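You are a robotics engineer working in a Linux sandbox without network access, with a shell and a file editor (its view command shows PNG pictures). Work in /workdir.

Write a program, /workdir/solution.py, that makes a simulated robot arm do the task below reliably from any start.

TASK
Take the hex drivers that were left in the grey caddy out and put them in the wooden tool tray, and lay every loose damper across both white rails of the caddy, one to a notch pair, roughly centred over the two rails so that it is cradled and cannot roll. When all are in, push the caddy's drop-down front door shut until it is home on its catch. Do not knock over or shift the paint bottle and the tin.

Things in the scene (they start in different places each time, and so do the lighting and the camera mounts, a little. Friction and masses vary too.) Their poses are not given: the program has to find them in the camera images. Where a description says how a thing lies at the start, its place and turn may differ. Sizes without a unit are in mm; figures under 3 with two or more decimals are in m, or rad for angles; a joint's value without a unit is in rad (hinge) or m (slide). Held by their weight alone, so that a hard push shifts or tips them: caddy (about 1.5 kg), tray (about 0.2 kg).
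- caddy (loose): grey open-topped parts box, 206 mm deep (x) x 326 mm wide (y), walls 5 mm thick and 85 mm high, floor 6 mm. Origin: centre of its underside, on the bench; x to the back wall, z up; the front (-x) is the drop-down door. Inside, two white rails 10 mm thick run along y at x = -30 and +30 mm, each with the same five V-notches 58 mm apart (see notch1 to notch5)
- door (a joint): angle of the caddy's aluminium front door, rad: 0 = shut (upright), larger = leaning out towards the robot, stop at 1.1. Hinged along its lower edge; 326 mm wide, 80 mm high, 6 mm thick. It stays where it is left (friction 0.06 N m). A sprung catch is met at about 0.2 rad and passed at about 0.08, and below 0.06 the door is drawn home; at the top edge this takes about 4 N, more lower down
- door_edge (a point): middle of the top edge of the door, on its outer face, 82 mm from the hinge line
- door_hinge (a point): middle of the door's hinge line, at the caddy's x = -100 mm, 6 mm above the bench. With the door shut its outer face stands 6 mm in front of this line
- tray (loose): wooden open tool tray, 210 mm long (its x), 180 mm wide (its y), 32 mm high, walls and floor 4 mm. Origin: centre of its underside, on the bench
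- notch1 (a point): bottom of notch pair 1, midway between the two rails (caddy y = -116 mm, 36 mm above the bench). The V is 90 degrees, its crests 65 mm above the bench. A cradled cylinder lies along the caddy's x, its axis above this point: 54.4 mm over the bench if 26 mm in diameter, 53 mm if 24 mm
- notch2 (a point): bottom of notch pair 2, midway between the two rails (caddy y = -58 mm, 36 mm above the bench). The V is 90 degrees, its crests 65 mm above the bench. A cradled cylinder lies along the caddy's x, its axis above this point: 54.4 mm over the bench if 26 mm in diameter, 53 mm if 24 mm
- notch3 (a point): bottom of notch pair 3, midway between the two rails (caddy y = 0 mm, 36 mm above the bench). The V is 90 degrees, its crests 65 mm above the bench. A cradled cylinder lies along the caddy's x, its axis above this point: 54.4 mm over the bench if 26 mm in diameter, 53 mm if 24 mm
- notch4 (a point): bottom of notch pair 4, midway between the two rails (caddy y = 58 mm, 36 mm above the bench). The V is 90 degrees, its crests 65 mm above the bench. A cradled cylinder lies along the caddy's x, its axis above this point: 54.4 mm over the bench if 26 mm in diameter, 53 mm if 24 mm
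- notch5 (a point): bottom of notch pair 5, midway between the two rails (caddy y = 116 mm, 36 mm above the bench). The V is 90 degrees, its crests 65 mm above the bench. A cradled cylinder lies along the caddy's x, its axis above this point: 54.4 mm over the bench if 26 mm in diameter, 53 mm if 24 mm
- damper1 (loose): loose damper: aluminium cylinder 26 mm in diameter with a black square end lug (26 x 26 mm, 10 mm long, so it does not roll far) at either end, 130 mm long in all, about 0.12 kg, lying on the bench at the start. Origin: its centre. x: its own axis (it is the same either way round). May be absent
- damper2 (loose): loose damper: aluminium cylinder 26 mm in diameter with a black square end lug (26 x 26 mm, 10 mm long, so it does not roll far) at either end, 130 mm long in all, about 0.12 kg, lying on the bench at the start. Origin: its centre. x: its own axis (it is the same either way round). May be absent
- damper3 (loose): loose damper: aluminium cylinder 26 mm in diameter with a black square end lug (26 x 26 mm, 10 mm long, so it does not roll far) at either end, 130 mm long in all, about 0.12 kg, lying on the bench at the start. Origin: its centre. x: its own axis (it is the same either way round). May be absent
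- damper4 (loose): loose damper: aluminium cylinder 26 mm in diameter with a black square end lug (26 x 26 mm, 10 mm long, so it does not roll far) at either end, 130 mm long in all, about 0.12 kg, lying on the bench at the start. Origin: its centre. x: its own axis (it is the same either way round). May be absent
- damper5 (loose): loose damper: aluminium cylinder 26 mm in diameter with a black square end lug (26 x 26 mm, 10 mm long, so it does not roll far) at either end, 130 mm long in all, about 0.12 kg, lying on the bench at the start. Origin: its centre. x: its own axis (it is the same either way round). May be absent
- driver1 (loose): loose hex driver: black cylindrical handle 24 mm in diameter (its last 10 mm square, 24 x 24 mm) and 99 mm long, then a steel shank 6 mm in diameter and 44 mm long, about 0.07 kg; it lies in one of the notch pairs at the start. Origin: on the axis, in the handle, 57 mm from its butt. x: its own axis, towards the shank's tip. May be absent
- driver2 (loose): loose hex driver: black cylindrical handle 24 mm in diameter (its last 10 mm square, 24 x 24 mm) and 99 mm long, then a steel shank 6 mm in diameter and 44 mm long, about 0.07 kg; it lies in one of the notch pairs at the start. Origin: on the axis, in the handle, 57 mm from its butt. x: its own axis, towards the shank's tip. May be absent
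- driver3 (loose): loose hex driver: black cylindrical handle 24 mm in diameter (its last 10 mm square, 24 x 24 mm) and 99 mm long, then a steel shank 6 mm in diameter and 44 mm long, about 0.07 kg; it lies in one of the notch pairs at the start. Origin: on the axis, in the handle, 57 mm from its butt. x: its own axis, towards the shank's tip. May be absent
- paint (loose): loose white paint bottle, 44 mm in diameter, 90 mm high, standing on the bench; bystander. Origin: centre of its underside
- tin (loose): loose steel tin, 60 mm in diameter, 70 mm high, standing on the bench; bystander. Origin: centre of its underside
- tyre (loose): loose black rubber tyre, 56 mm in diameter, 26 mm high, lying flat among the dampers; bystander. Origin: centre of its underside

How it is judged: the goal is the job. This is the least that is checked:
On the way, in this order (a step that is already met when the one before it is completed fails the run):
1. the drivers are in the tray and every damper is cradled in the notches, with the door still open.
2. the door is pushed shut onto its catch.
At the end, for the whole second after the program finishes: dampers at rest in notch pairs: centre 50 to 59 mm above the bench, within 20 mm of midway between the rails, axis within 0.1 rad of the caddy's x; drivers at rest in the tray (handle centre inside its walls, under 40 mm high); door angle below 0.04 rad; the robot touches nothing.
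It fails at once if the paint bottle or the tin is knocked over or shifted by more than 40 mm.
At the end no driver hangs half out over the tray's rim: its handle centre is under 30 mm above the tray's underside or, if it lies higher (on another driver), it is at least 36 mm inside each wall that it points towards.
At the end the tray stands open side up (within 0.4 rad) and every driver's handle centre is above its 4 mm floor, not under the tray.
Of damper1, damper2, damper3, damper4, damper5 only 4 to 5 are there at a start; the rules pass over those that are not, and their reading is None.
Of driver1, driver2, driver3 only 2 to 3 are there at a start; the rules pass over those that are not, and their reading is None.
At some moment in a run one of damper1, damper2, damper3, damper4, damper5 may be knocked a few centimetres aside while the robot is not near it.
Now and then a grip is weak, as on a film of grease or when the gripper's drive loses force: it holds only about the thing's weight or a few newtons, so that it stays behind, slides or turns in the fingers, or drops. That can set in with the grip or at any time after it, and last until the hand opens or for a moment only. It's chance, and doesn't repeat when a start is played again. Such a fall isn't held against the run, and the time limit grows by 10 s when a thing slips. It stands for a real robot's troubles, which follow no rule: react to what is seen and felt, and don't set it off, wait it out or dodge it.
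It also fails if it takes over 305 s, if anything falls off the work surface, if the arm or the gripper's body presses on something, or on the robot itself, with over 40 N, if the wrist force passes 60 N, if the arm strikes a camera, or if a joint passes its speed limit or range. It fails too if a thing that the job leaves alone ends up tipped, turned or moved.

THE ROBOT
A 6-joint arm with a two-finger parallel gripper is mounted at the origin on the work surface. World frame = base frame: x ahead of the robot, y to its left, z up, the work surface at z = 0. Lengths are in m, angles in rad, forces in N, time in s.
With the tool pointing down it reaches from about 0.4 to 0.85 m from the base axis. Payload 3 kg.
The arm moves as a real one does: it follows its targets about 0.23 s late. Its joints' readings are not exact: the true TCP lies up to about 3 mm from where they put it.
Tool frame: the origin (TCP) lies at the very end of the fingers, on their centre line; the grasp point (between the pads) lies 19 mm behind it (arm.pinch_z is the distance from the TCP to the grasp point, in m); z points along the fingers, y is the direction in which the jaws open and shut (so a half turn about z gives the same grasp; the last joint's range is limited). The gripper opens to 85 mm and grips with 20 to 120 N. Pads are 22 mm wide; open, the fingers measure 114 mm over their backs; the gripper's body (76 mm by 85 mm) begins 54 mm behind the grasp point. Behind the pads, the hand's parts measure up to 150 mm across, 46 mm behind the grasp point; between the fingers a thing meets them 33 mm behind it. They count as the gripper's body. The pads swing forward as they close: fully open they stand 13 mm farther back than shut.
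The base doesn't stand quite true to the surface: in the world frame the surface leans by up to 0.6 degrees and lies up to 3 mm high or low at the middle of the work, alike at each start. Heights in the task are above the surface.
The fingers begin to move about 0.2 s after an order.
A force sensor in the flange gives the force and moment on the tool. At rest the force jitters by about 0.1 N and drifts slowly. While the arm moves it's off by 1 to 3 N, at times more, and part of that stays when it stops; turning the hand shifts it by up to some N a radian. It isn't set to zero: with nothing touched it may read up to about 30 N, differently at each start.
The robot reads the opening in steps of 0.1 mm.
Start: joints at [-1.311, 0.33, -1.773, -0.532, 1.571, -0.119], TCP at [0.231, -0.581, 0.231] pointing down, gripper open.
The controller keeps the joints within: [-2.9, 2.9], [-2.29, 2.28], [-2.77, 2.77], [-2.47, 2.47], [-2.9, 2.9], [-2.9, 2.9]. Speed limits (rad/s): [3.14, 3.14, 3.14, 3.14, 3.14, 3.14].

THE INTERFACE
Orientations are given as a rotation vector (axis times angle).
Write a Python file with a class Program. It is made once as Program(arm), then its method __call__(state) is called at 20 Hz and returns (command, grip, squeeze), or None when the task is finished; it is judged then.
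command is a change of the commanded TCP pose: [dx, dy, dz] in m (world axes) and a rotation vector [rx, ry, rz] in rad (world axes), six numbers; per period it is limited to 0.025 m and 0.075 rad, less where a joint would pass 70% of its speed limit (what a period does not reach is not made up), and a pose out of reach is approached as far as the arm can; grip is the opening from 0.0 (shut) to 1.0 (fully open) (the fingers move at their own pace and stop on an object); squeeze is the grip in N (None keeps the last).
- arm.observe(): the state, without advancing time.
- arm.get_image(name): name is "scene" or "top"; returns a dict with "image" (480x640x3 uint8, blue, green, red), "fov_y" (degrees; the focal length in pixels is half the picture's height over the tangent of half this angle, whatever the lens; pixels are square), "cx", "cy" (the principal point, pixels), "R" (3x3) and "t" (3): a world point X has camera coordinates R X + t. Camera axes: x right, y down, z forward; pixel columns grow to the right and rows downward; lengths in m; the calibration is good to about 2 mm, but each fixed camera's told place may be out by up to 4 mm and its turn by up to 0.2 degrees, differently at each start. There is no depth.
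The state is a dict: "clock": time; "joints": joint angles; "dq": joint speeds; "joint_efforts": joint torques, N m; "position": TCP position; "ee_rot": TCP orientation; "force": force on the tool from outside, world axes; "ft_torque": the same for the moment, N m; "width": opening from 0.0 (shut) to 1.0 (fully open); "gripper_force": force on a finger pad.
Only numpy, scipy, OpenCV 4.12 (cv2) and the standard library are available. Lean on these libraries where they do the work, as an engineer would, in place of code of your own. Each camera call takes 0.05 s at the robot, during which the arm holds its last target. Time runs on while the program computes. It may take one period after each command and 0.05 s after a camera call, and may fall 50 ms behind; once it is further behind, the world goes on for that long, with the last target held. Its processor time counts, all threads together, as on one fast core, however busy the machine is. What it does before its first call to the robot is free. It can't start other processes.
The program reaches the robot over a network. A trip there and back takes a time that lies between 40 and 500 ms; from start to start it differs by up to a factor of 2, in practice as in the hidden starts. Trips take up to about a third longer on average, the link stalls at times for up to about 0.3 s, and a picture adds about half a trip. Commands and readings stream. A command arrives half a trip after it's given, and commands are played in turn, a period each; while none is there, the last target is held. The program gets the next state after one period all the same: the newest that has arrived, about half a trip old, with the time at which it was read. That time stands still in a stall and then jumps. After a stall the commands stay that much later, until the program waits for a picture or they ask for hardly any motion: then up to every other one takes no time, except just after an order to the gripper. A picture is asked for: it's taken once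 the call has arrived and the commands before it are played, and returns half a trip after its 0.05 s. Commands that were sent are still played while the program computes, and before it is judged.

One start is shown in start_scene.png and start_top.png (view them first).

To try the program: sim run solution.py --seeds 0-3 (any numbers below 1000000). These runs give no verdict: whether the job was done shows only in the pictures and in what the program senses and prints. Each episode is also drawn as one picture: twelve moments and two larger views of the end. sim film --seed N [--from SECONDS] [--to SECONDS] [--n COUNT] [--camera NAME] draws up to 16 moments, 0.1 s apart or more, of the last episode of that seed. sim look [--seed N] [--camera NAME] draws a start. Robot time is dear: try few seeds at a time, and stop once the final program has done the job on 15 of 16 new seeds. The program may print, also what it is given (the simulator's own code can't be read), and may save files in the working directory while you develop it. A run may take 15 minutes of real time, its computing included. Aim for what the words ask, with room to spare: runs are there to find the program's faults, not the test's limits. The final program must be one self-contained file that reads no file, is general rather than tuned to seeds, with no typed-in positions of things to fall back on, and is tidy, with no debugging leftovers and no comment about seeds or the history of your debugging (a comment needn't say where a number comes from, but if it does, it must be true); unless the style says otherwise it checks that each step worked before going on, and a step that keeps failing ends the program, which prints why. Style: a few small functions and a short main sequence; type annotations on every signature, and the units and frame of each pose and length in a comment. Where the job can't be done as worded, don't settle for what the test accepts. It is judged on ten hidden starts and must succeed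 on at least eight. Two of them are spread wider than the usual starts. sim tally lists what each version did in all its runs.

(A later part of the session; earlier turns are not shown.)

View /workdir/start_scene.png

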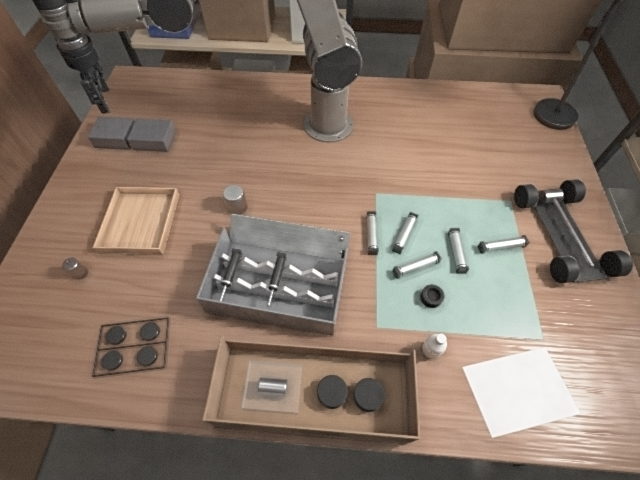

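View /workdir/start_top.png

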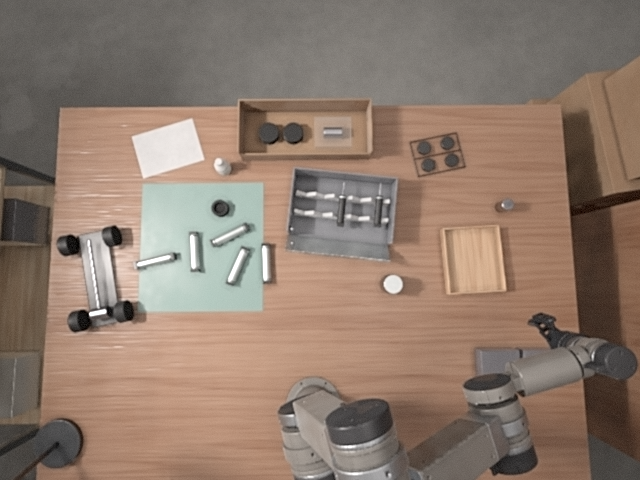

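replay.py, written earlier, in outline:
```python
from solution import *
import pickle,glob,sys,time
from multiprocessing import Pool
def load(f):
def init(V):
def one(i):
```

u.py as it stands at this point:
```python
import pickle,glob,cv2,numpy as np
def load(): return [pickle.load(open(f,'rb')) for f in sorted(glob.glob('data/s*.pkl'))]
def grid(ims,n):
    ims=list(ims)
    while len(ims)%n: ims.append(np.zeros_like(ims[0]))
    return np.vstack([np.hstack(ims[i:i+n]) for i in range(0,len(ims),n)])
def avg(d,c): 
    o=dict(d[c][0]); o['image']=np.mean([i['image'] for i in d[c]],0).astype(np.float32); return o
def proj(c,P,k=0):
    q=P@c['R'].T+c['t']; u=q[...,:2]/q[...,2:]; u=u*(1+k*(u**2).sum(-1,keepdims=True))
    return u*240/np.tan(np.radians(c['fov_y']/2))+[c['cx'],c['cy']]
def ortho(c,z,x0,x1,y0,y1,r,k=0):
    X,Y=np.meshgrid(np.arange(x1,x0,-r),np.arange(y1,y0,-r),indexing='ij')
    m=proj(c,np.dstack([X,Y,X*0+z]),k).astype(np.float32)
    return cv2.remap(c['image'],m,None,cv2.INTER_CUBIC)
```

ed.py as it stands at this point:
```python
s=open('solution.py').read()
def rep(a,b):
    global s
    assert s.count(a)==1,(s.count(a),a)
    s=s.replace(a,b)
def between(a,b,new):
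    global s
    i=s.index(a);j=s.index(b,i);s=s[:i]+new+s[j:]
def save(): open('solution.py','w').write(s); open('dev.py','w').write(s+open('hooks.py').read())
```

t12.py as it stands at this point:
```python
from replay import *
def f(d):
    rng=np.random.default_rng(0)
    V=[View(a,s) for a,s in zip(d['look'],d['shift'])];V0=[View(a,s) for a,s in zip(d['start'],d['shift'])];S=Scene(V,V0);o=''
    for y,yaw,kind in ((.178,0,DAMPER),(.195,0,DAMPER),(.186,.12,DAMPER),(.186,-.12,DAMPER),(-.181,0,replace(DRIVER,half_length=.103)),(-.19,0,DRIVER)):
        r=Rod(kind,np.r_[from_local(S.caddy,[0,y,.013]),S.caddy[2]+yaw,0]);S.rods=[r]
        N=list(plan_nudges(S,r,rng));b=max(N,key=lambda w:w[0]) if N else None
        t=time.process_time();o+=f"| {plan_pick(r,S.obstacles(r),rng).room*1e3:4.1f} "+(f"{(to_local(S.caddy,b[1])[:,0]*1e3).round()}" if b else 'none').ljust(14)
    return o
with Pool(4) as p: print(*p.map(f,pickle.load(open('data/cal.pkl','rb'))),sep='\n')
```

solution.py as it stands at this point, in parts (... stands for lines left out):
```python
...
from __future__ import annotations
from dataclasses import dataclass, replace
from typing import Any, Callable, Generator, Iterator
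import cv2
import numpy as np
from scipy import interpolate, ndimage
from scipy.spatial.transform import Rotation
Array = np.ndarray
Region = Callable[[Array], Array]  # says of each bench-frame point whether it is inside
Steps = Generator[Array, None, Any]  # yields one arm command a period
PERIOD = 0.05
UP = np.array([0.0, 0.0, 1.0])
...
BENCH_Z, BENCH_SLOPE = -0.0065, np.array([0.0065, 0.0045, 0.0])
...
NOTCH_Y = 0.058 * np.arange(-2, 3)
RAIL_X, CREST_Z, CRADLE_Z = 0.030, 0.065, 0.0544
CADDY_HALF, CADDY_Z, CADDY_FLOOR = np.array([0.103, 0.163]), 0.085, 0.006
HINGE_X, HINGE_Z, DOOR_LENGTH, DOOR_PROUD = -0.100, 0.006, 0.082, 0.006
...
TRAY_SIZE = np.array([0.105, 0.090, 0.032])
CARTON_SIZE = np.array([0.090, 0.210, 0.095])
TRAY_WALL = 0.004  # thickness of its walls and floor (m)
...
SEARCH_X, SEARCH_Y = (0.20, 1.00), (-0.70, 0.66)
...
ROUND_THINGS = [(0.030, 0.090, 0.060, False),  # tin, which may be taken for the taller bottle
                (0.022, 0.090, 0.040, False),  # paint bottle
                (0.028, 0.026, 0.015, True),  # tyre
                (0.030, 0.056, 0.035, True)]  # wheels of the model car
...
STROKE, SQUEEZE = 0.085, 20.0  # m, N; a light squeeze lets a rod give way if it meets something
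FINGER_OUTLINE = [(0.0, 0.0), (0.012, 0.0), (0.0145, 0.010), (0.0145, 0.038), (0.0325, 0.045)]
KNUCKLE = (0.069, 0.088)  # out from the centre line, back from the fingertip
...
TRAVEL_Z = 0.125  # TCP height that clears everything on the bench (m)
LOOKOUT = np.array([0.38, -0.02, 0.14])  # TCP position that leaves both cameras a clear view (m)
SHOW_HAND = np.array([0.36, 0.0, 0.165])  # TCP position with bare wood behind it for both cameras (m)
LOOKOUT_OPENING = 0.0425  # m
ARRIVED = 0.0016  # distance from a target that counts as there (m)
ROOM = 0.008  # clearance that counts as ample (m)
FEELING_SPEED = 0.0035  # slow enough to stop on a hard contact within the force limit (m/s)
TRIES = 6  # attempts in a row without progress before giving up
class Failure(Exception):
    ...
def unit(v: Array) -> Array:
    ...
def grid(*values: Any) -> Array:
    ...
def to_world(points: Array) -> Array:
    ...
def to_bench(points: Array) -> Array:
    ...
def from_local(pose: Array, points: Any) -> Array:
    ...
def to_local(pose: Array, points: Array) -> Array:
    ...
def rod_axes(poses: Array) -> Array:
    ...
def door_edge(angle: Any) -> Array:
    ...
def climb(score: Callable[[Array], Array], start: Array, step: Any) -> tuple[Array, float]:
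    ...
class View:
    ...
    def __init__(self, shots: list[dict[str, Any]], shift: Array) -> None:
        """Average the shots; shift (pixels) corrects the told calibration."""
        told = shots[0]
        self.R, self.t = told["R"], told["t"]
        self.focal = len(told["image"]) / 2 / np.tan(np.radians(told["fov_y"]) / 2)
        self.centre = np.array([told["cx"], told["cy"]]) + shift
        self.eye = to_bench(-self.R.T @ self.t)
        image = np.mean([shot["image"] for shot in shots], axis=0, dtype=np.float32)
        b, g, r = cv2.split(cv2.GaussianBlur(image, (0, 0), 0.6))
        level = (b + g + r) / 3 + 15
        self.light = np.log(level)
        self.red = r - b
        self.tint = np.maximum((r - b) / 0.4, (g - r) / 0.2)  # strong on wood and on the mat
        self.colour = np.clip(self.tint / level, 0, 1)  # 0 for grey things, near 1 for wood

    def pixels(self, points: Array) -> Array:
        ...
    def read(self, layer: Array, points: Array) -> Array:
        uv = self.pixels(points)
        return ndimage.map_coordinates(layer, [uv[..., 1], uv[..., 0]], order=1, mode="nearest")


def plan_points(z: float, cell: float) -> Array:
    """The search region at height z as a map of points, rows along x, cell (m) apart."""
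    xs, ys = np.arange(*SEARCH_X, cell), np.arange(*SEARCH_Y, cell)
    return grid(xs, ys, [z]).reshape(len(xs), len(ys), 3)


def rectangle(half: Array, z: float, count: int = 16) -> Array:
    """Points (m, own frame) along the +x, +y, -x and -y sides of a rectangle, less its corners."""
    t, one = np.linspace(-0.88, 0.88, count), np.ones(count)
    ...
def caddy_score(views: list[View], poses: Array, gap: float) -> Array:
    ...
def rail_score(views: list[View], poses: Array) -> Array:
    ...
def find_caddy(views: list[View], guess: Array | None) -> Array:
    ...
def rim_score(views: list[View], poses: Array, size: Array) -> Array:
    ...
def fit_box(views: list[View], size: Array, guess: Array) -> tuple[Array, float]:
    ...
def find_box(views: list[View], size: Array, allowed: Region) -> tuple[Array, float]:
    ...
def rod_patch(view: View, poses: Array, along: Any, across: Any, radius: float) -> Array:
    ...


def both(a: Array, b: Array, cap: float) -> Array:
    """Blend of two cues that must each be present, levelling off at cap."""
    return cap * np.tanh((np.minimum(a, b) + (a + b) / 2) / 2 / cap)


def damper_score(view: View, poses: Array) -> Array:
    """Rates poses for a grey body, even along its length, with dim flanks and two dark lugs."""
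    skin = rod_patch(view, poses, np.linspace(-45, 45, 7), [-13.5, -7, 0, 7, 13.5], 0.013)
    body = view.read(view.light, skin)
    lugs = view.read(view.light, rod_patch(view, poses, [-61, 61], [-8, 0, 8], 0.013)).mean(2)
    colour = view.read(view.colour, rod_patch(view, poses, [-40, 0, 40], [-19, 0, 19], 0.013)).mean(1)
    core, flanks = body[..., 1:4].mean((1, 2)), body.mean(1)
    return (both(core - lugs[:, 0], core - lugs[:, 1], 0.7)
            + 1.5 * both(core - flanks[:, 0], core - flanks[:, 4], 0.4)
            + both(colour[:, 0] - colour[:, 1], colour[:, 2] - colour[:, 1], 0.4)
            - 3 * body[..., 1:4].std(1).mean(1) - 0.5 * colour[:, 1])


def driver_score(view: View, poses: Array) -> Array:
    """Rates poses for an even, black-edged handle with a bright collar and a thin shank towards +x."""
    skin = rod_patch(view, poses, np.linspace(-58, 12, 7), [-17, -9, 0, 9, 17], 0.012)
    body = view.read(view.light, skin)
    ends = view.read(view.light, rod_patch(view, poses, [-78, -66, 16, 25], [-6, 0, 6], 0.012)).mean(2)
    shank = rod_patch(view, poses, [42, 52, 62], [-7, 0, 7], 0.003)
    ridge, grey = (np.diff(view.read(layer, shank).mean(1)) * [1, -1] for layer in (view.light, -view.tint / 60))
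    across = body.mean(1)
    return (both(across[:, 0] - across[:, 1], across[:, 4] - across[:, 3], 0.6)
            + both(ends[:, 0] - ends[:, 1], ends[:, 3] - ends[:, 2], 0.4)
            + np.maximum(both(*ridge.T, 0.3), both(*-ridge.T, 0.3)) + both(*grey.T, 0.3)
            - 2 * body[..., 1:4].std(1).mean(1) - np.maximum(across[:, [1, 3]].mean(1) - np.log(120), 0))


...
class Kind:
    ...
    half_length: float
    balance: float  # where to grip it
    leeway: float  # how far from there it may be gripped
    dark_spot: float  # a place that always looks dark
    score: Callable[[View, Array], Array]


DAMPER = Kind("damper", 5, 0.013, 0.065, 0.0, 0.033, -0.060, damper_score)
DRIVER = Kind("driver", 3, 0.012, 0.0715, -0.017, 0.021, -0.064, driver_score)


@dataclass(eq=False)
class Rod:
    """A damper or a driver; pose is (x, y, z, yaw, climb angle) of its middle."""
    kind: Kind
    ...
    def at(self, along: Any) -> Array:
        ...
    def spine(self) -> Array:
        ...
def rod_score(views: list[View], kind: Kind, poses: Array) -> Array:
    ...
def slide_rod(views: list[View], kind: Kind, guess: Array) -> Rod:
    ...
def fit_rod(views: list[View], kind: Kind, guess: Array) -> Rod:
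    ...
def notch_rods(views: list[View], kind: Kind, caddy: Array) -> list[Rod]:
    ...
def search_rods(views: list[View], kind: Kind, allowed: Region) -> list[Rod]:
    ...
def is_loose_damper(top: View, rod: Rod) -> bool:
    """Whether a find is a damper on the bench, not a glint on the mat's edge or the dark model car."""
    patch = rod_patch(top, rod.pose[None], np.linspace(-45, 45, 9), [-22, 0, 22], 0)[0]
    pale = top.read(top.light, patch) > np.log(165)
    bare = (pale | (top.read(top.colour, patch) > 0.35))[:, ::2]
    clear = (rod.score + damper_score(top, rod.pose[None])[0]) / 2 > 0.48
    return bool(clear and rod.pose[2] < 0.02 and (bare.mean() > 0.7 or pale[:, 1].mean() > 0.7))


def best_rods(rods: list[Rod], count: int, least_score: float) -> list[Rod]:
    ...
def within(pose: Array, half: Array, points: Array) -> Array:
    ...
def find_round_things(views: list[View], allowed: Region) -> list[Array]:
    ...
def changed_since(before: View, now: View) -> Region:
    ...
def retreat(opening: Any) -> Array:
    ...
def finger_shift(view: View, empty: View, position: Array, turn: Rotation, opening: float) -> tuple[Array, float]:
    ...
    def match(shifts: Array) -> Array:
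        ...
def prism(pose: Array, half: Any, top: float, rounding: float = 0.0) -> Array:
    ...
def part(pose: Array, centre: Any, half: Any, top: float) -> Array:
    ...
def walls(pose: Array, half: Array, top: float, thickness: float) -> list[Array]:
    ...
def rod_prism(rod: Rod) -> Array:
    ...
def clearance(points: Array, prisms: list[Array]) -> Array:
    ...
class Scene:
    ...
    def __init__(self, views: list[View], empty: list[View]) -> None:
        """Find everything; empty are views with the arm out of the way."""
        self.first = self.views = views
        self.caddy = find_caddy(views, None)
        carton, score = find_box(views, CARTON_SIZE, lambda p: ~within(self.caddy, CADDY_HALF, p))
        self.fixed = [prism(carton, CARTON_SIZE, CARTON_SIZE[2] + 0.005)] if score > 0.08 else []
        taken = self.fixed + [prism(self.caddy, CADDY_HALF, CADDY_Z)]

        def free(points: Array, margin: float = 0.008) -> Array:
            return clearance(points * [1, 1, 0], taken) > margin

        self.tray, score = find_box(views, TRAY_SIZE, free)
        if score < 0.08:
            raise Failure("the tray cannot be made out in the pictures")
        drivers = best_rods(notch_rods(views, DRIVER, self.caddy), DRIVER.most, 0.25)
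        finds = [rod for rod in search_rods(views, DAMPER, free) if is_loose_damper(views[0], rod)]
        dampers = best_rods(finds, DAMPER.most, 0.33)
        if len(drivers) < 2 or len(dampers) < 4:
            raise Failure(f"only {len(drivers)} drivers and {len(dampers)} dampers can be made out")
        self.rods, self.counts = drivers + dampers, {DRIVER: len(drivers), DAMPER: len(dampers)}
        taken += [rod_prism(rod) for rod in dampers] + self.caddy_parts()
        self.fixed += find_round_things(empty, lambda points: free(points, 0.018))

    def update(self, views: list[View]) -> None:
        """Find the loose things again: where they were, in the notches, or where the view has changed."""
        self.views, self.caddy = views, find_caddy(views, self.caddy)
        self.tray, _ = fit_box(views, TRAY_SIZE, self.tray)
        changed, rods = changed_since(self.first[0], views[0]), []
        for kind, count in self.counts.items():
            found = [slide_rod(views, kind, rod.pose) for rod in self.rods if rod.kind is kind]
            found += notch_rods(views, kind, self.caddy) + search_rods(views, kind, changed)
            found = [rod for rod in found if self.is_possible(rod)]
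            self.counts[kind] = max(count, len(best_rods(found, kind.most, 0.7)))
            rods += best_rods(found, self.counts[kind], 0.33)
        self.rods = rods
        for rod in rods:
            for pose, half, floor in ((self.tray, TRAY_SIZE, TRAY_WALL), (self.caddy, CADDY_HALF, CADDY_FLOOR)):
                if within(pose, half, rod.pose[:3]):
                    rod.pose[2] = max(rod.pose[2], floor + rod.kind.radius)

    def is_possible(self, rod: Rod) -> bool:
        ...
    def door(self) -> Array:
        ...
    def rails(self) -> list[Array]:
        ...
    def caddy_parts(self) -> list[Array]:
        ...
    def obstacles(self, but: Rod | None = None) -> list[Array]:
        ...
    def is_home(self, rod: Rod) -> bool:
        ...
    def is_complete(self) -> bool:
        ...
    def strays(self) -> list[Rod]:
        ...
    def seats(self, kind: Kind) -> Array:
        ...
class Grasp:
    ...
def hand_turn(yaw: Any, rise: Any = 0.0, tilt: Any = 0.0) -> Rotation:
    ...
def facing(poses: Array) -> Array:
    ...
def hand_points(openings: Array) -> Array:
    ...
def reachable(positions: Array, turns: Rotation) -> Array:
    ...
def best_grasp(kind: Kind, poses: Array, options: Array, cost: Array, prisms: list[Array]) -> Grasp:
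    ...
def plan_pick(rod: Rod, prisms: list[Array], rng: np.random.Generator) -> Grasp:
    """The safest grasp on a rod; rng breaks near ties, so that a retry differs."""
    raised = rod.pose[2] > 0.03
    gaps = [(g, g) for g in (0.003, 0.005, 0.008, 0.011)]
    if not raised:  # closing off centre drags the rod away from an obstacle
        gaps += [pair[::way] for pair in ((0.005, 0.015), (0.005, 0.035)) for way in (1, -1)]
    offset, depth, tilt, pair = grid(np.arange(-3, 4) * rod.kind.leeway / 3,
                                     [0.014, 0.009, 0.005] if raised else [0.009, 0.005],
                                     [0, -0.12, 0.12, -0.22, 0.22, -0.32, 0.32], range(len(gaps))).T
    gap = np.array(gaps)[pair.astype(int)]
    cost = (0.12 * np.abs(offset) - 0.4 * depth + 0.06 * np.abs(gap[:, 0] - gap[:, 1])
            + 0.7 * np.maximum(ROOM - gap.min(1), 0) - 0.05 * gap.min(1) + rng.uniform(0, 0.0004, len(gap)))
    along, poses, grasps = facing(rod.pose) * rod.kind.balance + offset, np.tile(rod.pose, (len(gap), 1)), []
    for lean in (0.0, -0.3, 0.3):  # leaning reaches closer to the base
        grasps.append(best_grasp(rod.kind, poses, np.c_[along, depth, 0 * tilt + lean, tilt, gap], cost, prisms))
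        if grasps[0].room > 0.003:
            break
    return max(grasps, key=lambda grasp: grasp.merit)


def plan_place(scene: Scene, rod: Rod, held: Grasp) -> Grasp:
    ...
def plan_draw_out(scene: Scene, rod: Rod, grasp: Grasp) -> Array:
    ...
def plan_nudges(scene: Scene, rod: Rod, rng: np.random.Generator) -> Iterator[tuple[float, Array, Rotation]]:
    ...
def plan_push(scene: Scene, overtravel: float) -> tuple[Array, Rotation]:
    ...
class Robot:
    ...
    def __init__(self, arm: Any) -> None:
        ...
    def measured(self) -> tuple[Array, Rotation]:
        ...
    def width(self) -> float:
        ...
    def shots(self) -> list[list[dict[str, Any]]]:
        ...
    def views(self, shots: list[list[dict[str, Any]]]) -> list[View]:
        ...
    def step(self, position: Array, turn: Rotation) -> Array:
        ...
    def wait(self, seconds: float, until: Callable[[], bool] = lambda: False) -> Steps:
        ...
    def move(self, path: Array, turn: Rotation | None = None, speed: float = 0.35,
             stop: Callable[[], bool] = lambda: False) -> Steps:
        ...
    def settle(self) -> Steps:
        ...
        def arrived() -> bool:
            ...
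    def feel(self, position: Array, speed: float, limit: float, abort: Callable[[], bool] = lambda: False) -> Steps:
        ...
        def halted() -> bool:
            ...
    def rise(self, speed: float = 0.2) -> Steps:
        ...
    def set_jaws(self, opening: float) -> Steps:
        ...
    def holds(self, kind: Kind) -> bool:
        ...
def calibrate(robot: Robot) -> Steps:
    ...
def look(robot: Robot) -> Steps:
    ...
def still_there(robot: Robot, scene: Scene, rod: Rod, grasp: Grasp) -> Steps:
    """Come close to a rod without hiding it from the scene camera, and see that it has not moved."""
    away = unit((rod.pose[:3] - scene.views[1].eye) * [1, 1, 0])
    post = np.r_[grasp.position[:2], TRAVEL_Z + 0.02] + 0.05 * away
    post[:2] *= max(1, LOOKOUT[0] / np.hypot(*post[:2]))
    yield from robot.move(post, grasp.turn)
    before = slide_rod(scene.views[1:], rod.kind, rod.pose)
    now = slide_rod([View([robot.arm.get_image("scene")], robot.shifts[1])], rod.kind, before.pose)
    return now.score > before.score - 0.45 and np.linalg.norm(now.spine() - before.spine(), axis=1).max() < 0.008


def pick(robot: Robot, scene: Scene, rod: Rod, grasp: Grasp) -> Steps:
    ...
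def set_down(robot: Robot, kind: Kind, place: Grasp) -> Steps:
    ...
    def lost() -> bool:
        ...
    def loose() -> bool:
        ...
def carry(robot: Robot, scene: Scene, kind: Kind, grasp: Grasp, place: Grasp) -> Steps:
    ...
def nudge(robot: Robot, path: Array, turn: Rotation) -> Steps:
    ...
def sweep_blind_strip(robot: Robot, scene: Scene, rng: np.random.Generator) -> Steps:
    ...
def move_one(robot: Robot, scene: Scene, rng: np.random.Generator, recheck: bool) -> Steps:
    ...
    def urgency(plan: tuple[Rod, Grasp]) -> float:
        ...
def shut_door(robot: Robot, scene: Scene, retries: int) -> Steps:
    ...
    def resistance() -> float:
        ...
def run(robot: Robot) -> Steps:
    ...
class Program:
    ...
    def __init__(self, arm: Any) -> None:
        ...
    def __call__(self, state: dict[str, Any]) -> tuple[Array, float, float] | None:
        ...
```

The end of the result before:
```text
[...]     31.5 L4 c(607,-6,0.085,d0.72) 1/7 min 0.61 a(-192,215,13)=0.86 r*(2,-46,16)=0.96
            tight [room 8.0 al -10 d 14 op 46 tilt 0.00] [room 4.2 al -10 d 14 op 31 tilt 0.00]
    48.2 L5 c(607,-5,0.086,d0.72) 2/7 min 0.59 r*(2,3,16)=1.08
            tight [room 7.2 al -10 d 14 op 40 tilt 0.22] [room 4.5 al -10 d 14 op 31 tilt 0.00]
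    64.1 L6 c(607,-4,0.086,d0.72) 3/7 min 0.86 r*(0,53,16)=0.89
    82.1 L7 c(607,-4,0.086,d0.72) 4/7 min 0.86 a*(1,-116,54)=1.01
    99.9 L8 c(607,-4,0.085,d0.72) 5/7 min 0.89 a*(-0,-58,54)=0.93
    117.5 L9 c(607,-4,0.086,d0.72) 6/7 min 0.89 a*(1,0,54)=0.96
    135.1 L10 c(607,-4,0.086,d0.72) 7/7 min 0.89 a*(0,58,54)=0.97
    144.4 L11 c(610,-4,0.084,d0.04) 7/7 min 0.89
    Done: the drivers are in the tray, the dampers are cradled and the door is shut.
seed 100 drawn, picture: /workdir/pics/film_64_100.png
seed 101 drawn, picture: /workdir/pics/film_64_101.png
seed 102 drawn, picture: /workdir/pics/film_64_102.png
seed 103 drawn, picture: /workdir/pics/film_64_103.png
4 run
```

```bash
cd /workdir; ls -t data/look_*_03.pkl | head -4; cat > t13.py <<'E'
from replay import *
import os
f=[f for f in sorted(glob.glob('data/look_*_03.pkl'),key=os.path.getmtime) if 'rods' not in pickle.load(open(f,'rb'))][-1]; print(f, glob.glob(f[:-7]+'*'))
d=pickle.load(open(f,'rb'));sh=np.array([[-1.1,-.3],[.8,.3]]);V=[View(a,s) for a,s in zip(d['shots'],sh)]
c=find_caddy(V,None)
for r in best_rods(search_rods(V,DAMPER,lambda p:~within(c,CADDY_HALF+.008,p)),7,0): print(r.pose,round(r.score,2),[damper_score(v,r.pose[None]) for v in V],is_loose_damper(V[0],r))
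o=[cv2.resize(d['shots'][0][0]['image'][120:340,60:460],None,fx=2.4,fy=2.4,interpolation=cv2.INTER_CUBIC),cv2.resize(d['shots'][1][0]['image'][150:370,200:600],None,fx=2.4,fy=2.4,interpolation=cv2.INTER_CUBIC)]
e=pickle.load(open('data/look_1188_03.pkl','rb'));V=[View(a,s) for a,s in zip(e['shots'],e['shifts'])];F=sorted(glob.glob('data/look_1188_0*'));print(F[:3])
S=Scene(V,V);print(np.array(S.fixed)[:,[0,1,5,6]])
o+=[cv2.resize(e['shots'][0][0]['image'][120:340,60:460],None,fx=2.4,fy=2.4,interpolation=cv2.INTER_CUBIC),cv2.resize(e['shots'][1][0]['image'][150:370,200:600],None,fx=2.4,fy=2.4,interpolation=cv2.INTER_CUBIC)]
import u;cv2.imwrite('pics/a.png',u.grid(o,2))
E
python3 t13.py
```

View /workdir/pics/a.png

```text
data/look_1188_03.pkl
data/look_1191_03.pkl
data/look_1187_03.pkl
data/look_1185_03.pkl
data/look_1185_03.pkl ['data/look_1185_00.pkl', 'data/look_1185_03.pkl', 'data/look_1185_01.pkl', 'data/look_1185_02.pkl']
[0.36 0.24 0.01 4.52 0.  ] 0.73 [array([0.61], dtype=float32), array([0.86], dtype=float32)] True
[0.64 0.32 0.01 2.09 0.  ] 0.67 [array([0.67], dtype=float32), array([0.67], dtype=float32)] True
[0.4  0.48 0.01 4.45 0.  ] 0.63 [array([0.54], dtype=float32), array([0.71], dtype=float32)] True
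[0.47 0.15 0.01 2.07 0.  ] 0.22 [array([0.46], dtype=float32), array([-0.02], dtype=float32)] False
[0.76 0.53 0.04 0.33 0.  ] 0.15 [array([0.3], dtype=float32), array([0.01], dtype=float32)] False
[0.64 0.52 0.07 3.11 0.  ] 0.12 [array([0.2], dtype=float32), array([0.05], dtype=float32)] False
[0.45 0.28 0.01 5.99 0.  ] 0.06 [array([-0.12], dtype=float32), array([0.21], dtype=float32)] False
['data/look_1188_00.pkl', 'data/look_1188_01.pkl', 'data/look_1188_02.pkl']
[[ 0.86  0.02  0.1   0.  ]
 [ 0.31 -0.26  0.09  0.03]
 [ 0.62 -0.62  0.09  0.02]
 [ 0.82 -0.36  0.09  0.02]
 [ 0.46  0.49  0.03  0.03]
 [ 0.76 -0.38  0.09  0.02]
 [ 0.83 -0.44  0.09  0.02]
 [ 1.   -0.16  0.09  0.02]
 [ 1.    0.18  0.09  0.02]
 [ 1.    0.1   0.09  0.02]
 [ 1.   -0.09  0.09  0.02]
 [ 1.   -0.04  0.09  0.02]
 [ 0.78 -0.46  0.09  0.02]
 [ 1.    0.06  0.09  0.02]
 [ 1.    0.01  0.09  0.02]
 [ 0.53  0.61  0.06  0.03]
 [ 0.3   0.56  0.06  0.03]
 [ 0.9   0.4   0.09  0.02]
 [ 0.73  0.31  0.09  0.03]
 [ 0.8   0.37  0.09  0.02]
 [ 0.29  0.66  0.03  0.03]
 [ 0.85  0.56  0.09  0.02]
 [ 1.    0.23  0.09  0.02]]
```

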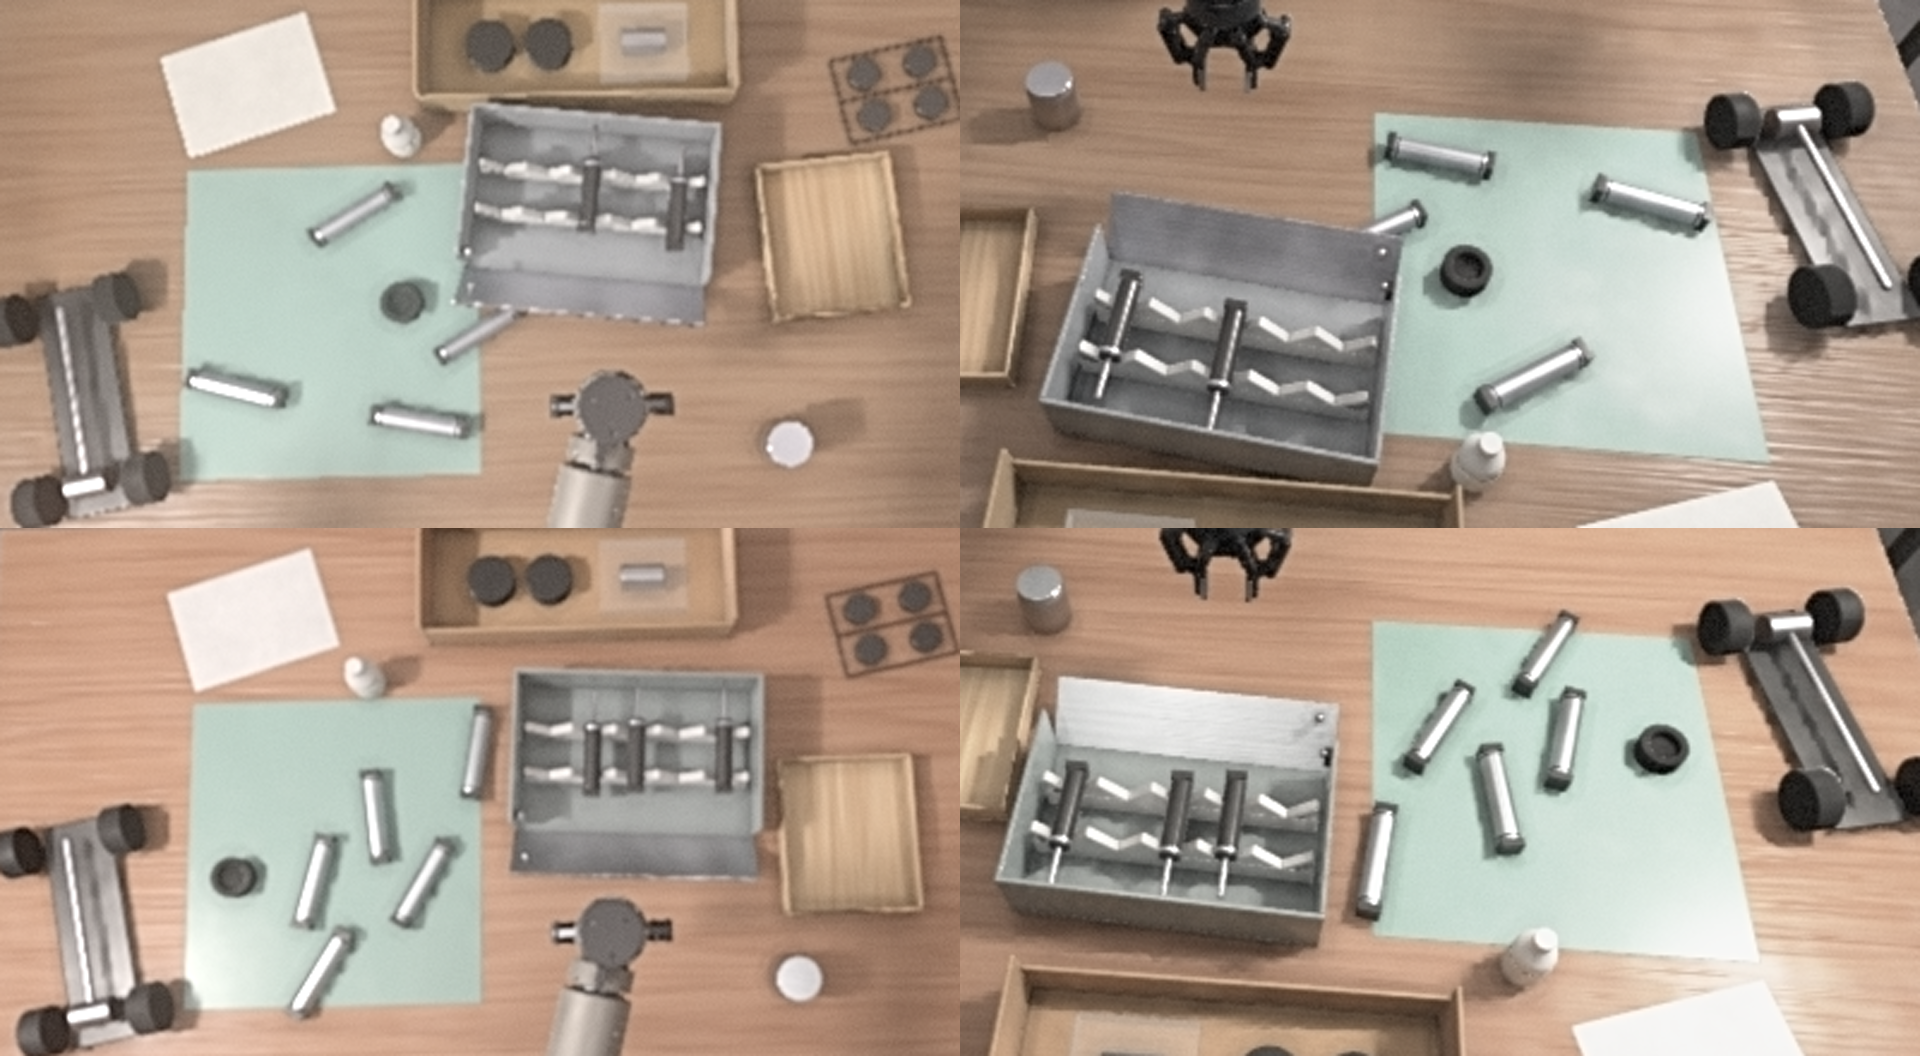

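```bash
cd /workdir; python3 - <<'E'
from ed import *
rep("  # 0 for grey things, near 1 for wood\n","  # 0 for grey things, near 1 for wood\n        self.hidden: Region = lambda points: np.zeros(points.shape[:-1], bool)\n")
rep('''order=1, mode="nearest")
''','''order=1, mode="nearest")

    def mark_hidden(self, caddy: Array) -> None:
        """Note which of the bench the caddy at (x, y, yaw, door angle) hides from this camera."""
        (x, y), edge = CADDY_HALF, door_edge(caddy[3])
        door = np.r_[grid([edge[0]], [-y, y], [edge[2]]), grid([HINGE_X], [-y, y], [0])]
        mask = np.zeros(self.light.shape, np.float32)
        for corners in (grid([-x, x], [-y, y], [0, CADDY_Z]), door):
            outline = self.pixels(from_local(caddy, corners)).round().astype(np.int32)
            cv2.fillConvexPoly(mask, cv2.convexHull(outline), 1.0)
        self.hidden = lambda p: (self.read(mask, p) > 0.1) & (p[..., 2] < 0.045) & ~within(caddy, CADDY_HALF, p)
''')
between("def damper_score","def driver_score",'''def damper_score(view: View, poses: Array) -> Array:
    """Rates poses for a grey body, even along its length, with dim flanks and two dark lugs.

    A stretch that lies behind the caddy or under its door is left out.
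    """
    skin = rod_patch(view, poses, np.linspace(-45, 45, 7), [-19, -13.5, -7, 0, 7, 13.5, 19], 0.013)
    ends = rod_patch(view, poses, [-61, 61], [-8, 0, 8], 0.013)
    shown = 1.001 - view.hidden(skin[:, :, 3])
    weight = (shown / shown.sum(1, keepdims=True))[..., None]
    body, lugs = view.read(view.light, skin[:, :, 1:6]), view.read(view.light, ends).mean(2)
    lugs = np.where(view.hidden(ends[:, :, 1]), lugs[:, ::-1], lugs)
    across, colour = (weight * body).sum(1), (weight * view.read(view.colour, skin[:, :, ::3])).sum(1)
    core = across[:, 1:4].mean(1)
    unevenness = np.sqrt((weight * (body - across[:, None]) ** 2).sum(1))[:, 1:4].mean(1)
    score = (both(core - lugs[:, 0], core - lugs[:, 1], 0.7)
             + 1.5 * both(core - across[:, 0], core - across[:, 4], 0.4)
             + both(colour[:, 0] - colour[:, 1], colour[:, 2] - colour[:, 1], 0.4)
             - 3 * unevenness - 0.5 * colour[:, 1])
    return 0.2 + (score - 0.2) * np.clip(1.4 * shown.mean(1), 0, 1)


''')
rep('''        self.first = self.views = views
        self.caddy = find_caddy(views, None)
''','''        self.first = views
        self.adopt(views, None)
''')
rep("        self.views, self.caddy = views, find_caddy(views, self.caddy)\n","        self.adopt(views, self.caddy)\n")
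rep("    def update(self",'''    def adopt(self, views: list[View], guess: Array | None) -> None:
        """Take new views and find the caddy in them."""
        self.views, self.caddy = views, find_caddy(views, guess)
        for view in views:
            view.mark_hidden(self.caddy)

    def update(self''')
rep("find_round_things(empty, ","find_round_things(empty + views, ")
rep("    now = slide_rod([View([robot.arm.get_image(\"scene\")], robot.shifts[1])], rod.kind, before.pose)\n",
'''    view = View([robot.arm.get_image("scene")], robot.shifts[1])
    view.mark_hidden(scene.caddy)
    now = slide_rod([view], rod.kind, before.pose)
''')
rep("np.arange(-3, 4) * rod.kind.leeway / 3","np.linspace(-1, 1, 9) * rod.kind.leeway")
rep("0.0, 0.033, -0.060","0.0, 0.044, -0.060");rep("-0.017, 0.021,","-0.017, 0.026,")
rep("bare = (pale | (top.read(top.colour, patch) > 0.35))[:, ::2]","bare = (pale | (top.read(top.colour, patch) > 0.35) | top.hidden(patch))[:, ::2]")
save()
E
cat > t14.py <<'E'
from replay import *
def f(a):
    V,V0,n=a
    V=[View(*x) for x in V];V0=[View(*x) for x in V0];rng=np.random.default_rng(0)
    t=time.process_time()
    try:S=Scene(V,V0)
    except Failure as e: return f"{n} {e}"
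    t=time.process_time()-t
    free=lambda p:clearance(p*[1,1,0],[S.fixed[0],prism(S.caddy,CADDY_HALF,.085)])>.008
    A=[r for r in best_rods(search_rods(V,DAMPER,free),7,0) if r.pose[2]<.02]
    F=np.array(S.fixed[1:]);F=F[(F[:,0]<.78)&(F[:,1]<.55)&(F[:,1]>-.35)]
    return f"{n} {list(S.counts.values())} {t:.1f}s "+' '.join(f"{(r.score+damper_score(V[0],r.pose[None])[0])/2:.2f}{'*' if is_loose_damper(V[0],r) else ' '}" for r in A).ljust(44)+f" room {min(plan_pick(r,S.obstacles(r),rng).room for r in S.rods)*1e3:.1f} "+' '.join(f"({x*100:.0f},{y*100:.0f},h{h*1e3:.0f})" for x,y,h in F[:,[0,1,5]])
J=[(list(zip(d['look'],d['shift'])),list(zip(d['start'],d['shift'])),i) for i,d in enumerate(pickle.load(open('data/cal.pkl','rb')))]
for i in sys.argv[1:]:
    d=pickle.load(open(f'data/look_{i}_03.pkl','rb'));e=pickle.load(open(f'data/look_{i}_00.pkl','rb'));sh=d.get('shifts',np.array([[-1.1,-.3],[.8,.3]]))
    J.append((list(zip(d['shots'],sh)),list(zip(e['shots'],sh)),i))
with Pool(4) as p: print(*p.map(f,J),sep='\n')
E
OMP_NUM_THREADS=1 python3 t14.py 1185 1187 1188 1191
```

```text
0 [2, 4] 3.0s 1.07* 1.05* 0.96* 0.93* 0.20  0.20           room 7.8 (35,-26,h90) (55,29,h26) (72,20,h90) (76,53,h90)
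1 [3, 5] 3.0s 1.02* 0.93* 0.82* 0.79* 0.67*                room 8.0 (30,-19,h90) (72,17,h90) (53,14,h26)
2 [3, 5] 3.0s 1.11* 1.05* 1.04* 0.99* 0.91* 0.20           room 2.6 (29,-17,h90) (65,19,h26) (73,22,h90)
3 [2, 4] 2.6s 0.98* 1.02* 1.04* 0.98* 0.27                 room 8.0 (32,-18,h90) (43,25,h26)
4 [2, 4] 2.7s 0.89* 0.86* 0.91* 0.81* 0.20                 room 8.0 (29,-16,h90) (69,19,h26) (75,24,h90)
5 [2, 4] 2.6s 0.98* 1.00* 0.93* 0.55  0.78* 0.20           room 8.0 (38,-28,h90) (76,27,h90) (50,20,h26)
6 [3, 5] 3.3s 1.10* 1.02* 0.89* 0.85* 0.74* 0.34  0.30     room 8.0 (31,-20,h90) (32,38,h56) (74,30,h90)
7 [2, 4] 2.7s 1.09* 1.03* 1.07* 1.03* 0.20                 room 8.0 (33,-22,h90) (74,27,h90) (47,33,h56)
8 [3, 4] 2.5s 1.17* 1.03* 1.07* 1.10* 0.20                 room 7.6 (33,-28,h90) (65,21,h26) (74,26,h90)
9 [2, 5] 3.1s 1.17* 0.94* 1.04* 0.74* 0.72* 0.44           room 6.1 (31,-17,h90) (37,35,h26) (76,28,h90)
10 [3, 5] 2.8s 1.18* 0.99* 0.96* 0.99* 0.88* 0.22  0.20     room 8.0 (33,-21,h90) (75,30,h90) (49,19,h26)
11 [2, 5] 2.8s 1.21* 1.05* 0.88* 0.96* 0.88*                room 8.0 (33,-24,h90) (65,26,h26) (73,28,h90) (70,17,h90)
12 [2, 5] 3.3s 1.24* 1.09* 1.09* 1.01* 0.89* 0.24  0.28     room 7.3 (32,-17,h90) (54,20,h26) (71,30,h90)
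13 [3, 5] 3.0s 1.14* 1.12* 0.92* 0.87* 0.82* 0.21  0.27     room 7.6 (34,-24,h90) (40,28,h26) (69,28,h90)
14 [2, 5] 3.3s 1.06* 0.98* 1.04* 0.94* 0.81* 0.45  0.37     room 8.0 (36,-18,h90) (69,18,h56)
15 [3, 5] 2.9s 0.99* 0.77* 0.69* 0.74* 0.70*                room 8.0 (37,-20,h90) (75,28,h90) (41,46,h26)
1185 [2, 4] 2.6s 0.67* 0.67* 0.59* 0.54* 0.20  0.20           room 7.5 (31,-25,h90) (74,25,h90) (52,25,h26)
1187 [3, 5] 3.1s 1.01* 0.90* 0.92* 0.91* 0.87* 0.42           room 7.9 (31,-15,h90) (34,34,h26) (74,30,h90)
1188 [3, 5] 2.8s 1.05* 0.97* 0.97* 0.89* 0.84* 0.56* 0.22     room 6.1 (31,-26,h90) (46,49,h26) (73,31,h90)
1191 [3, 4] 2.6s 1.10* 0.90* 0.90* 0.80* 0.20                 room 6.9 (36,-21,h90) (35,40,h26) (73,29,h90)
```

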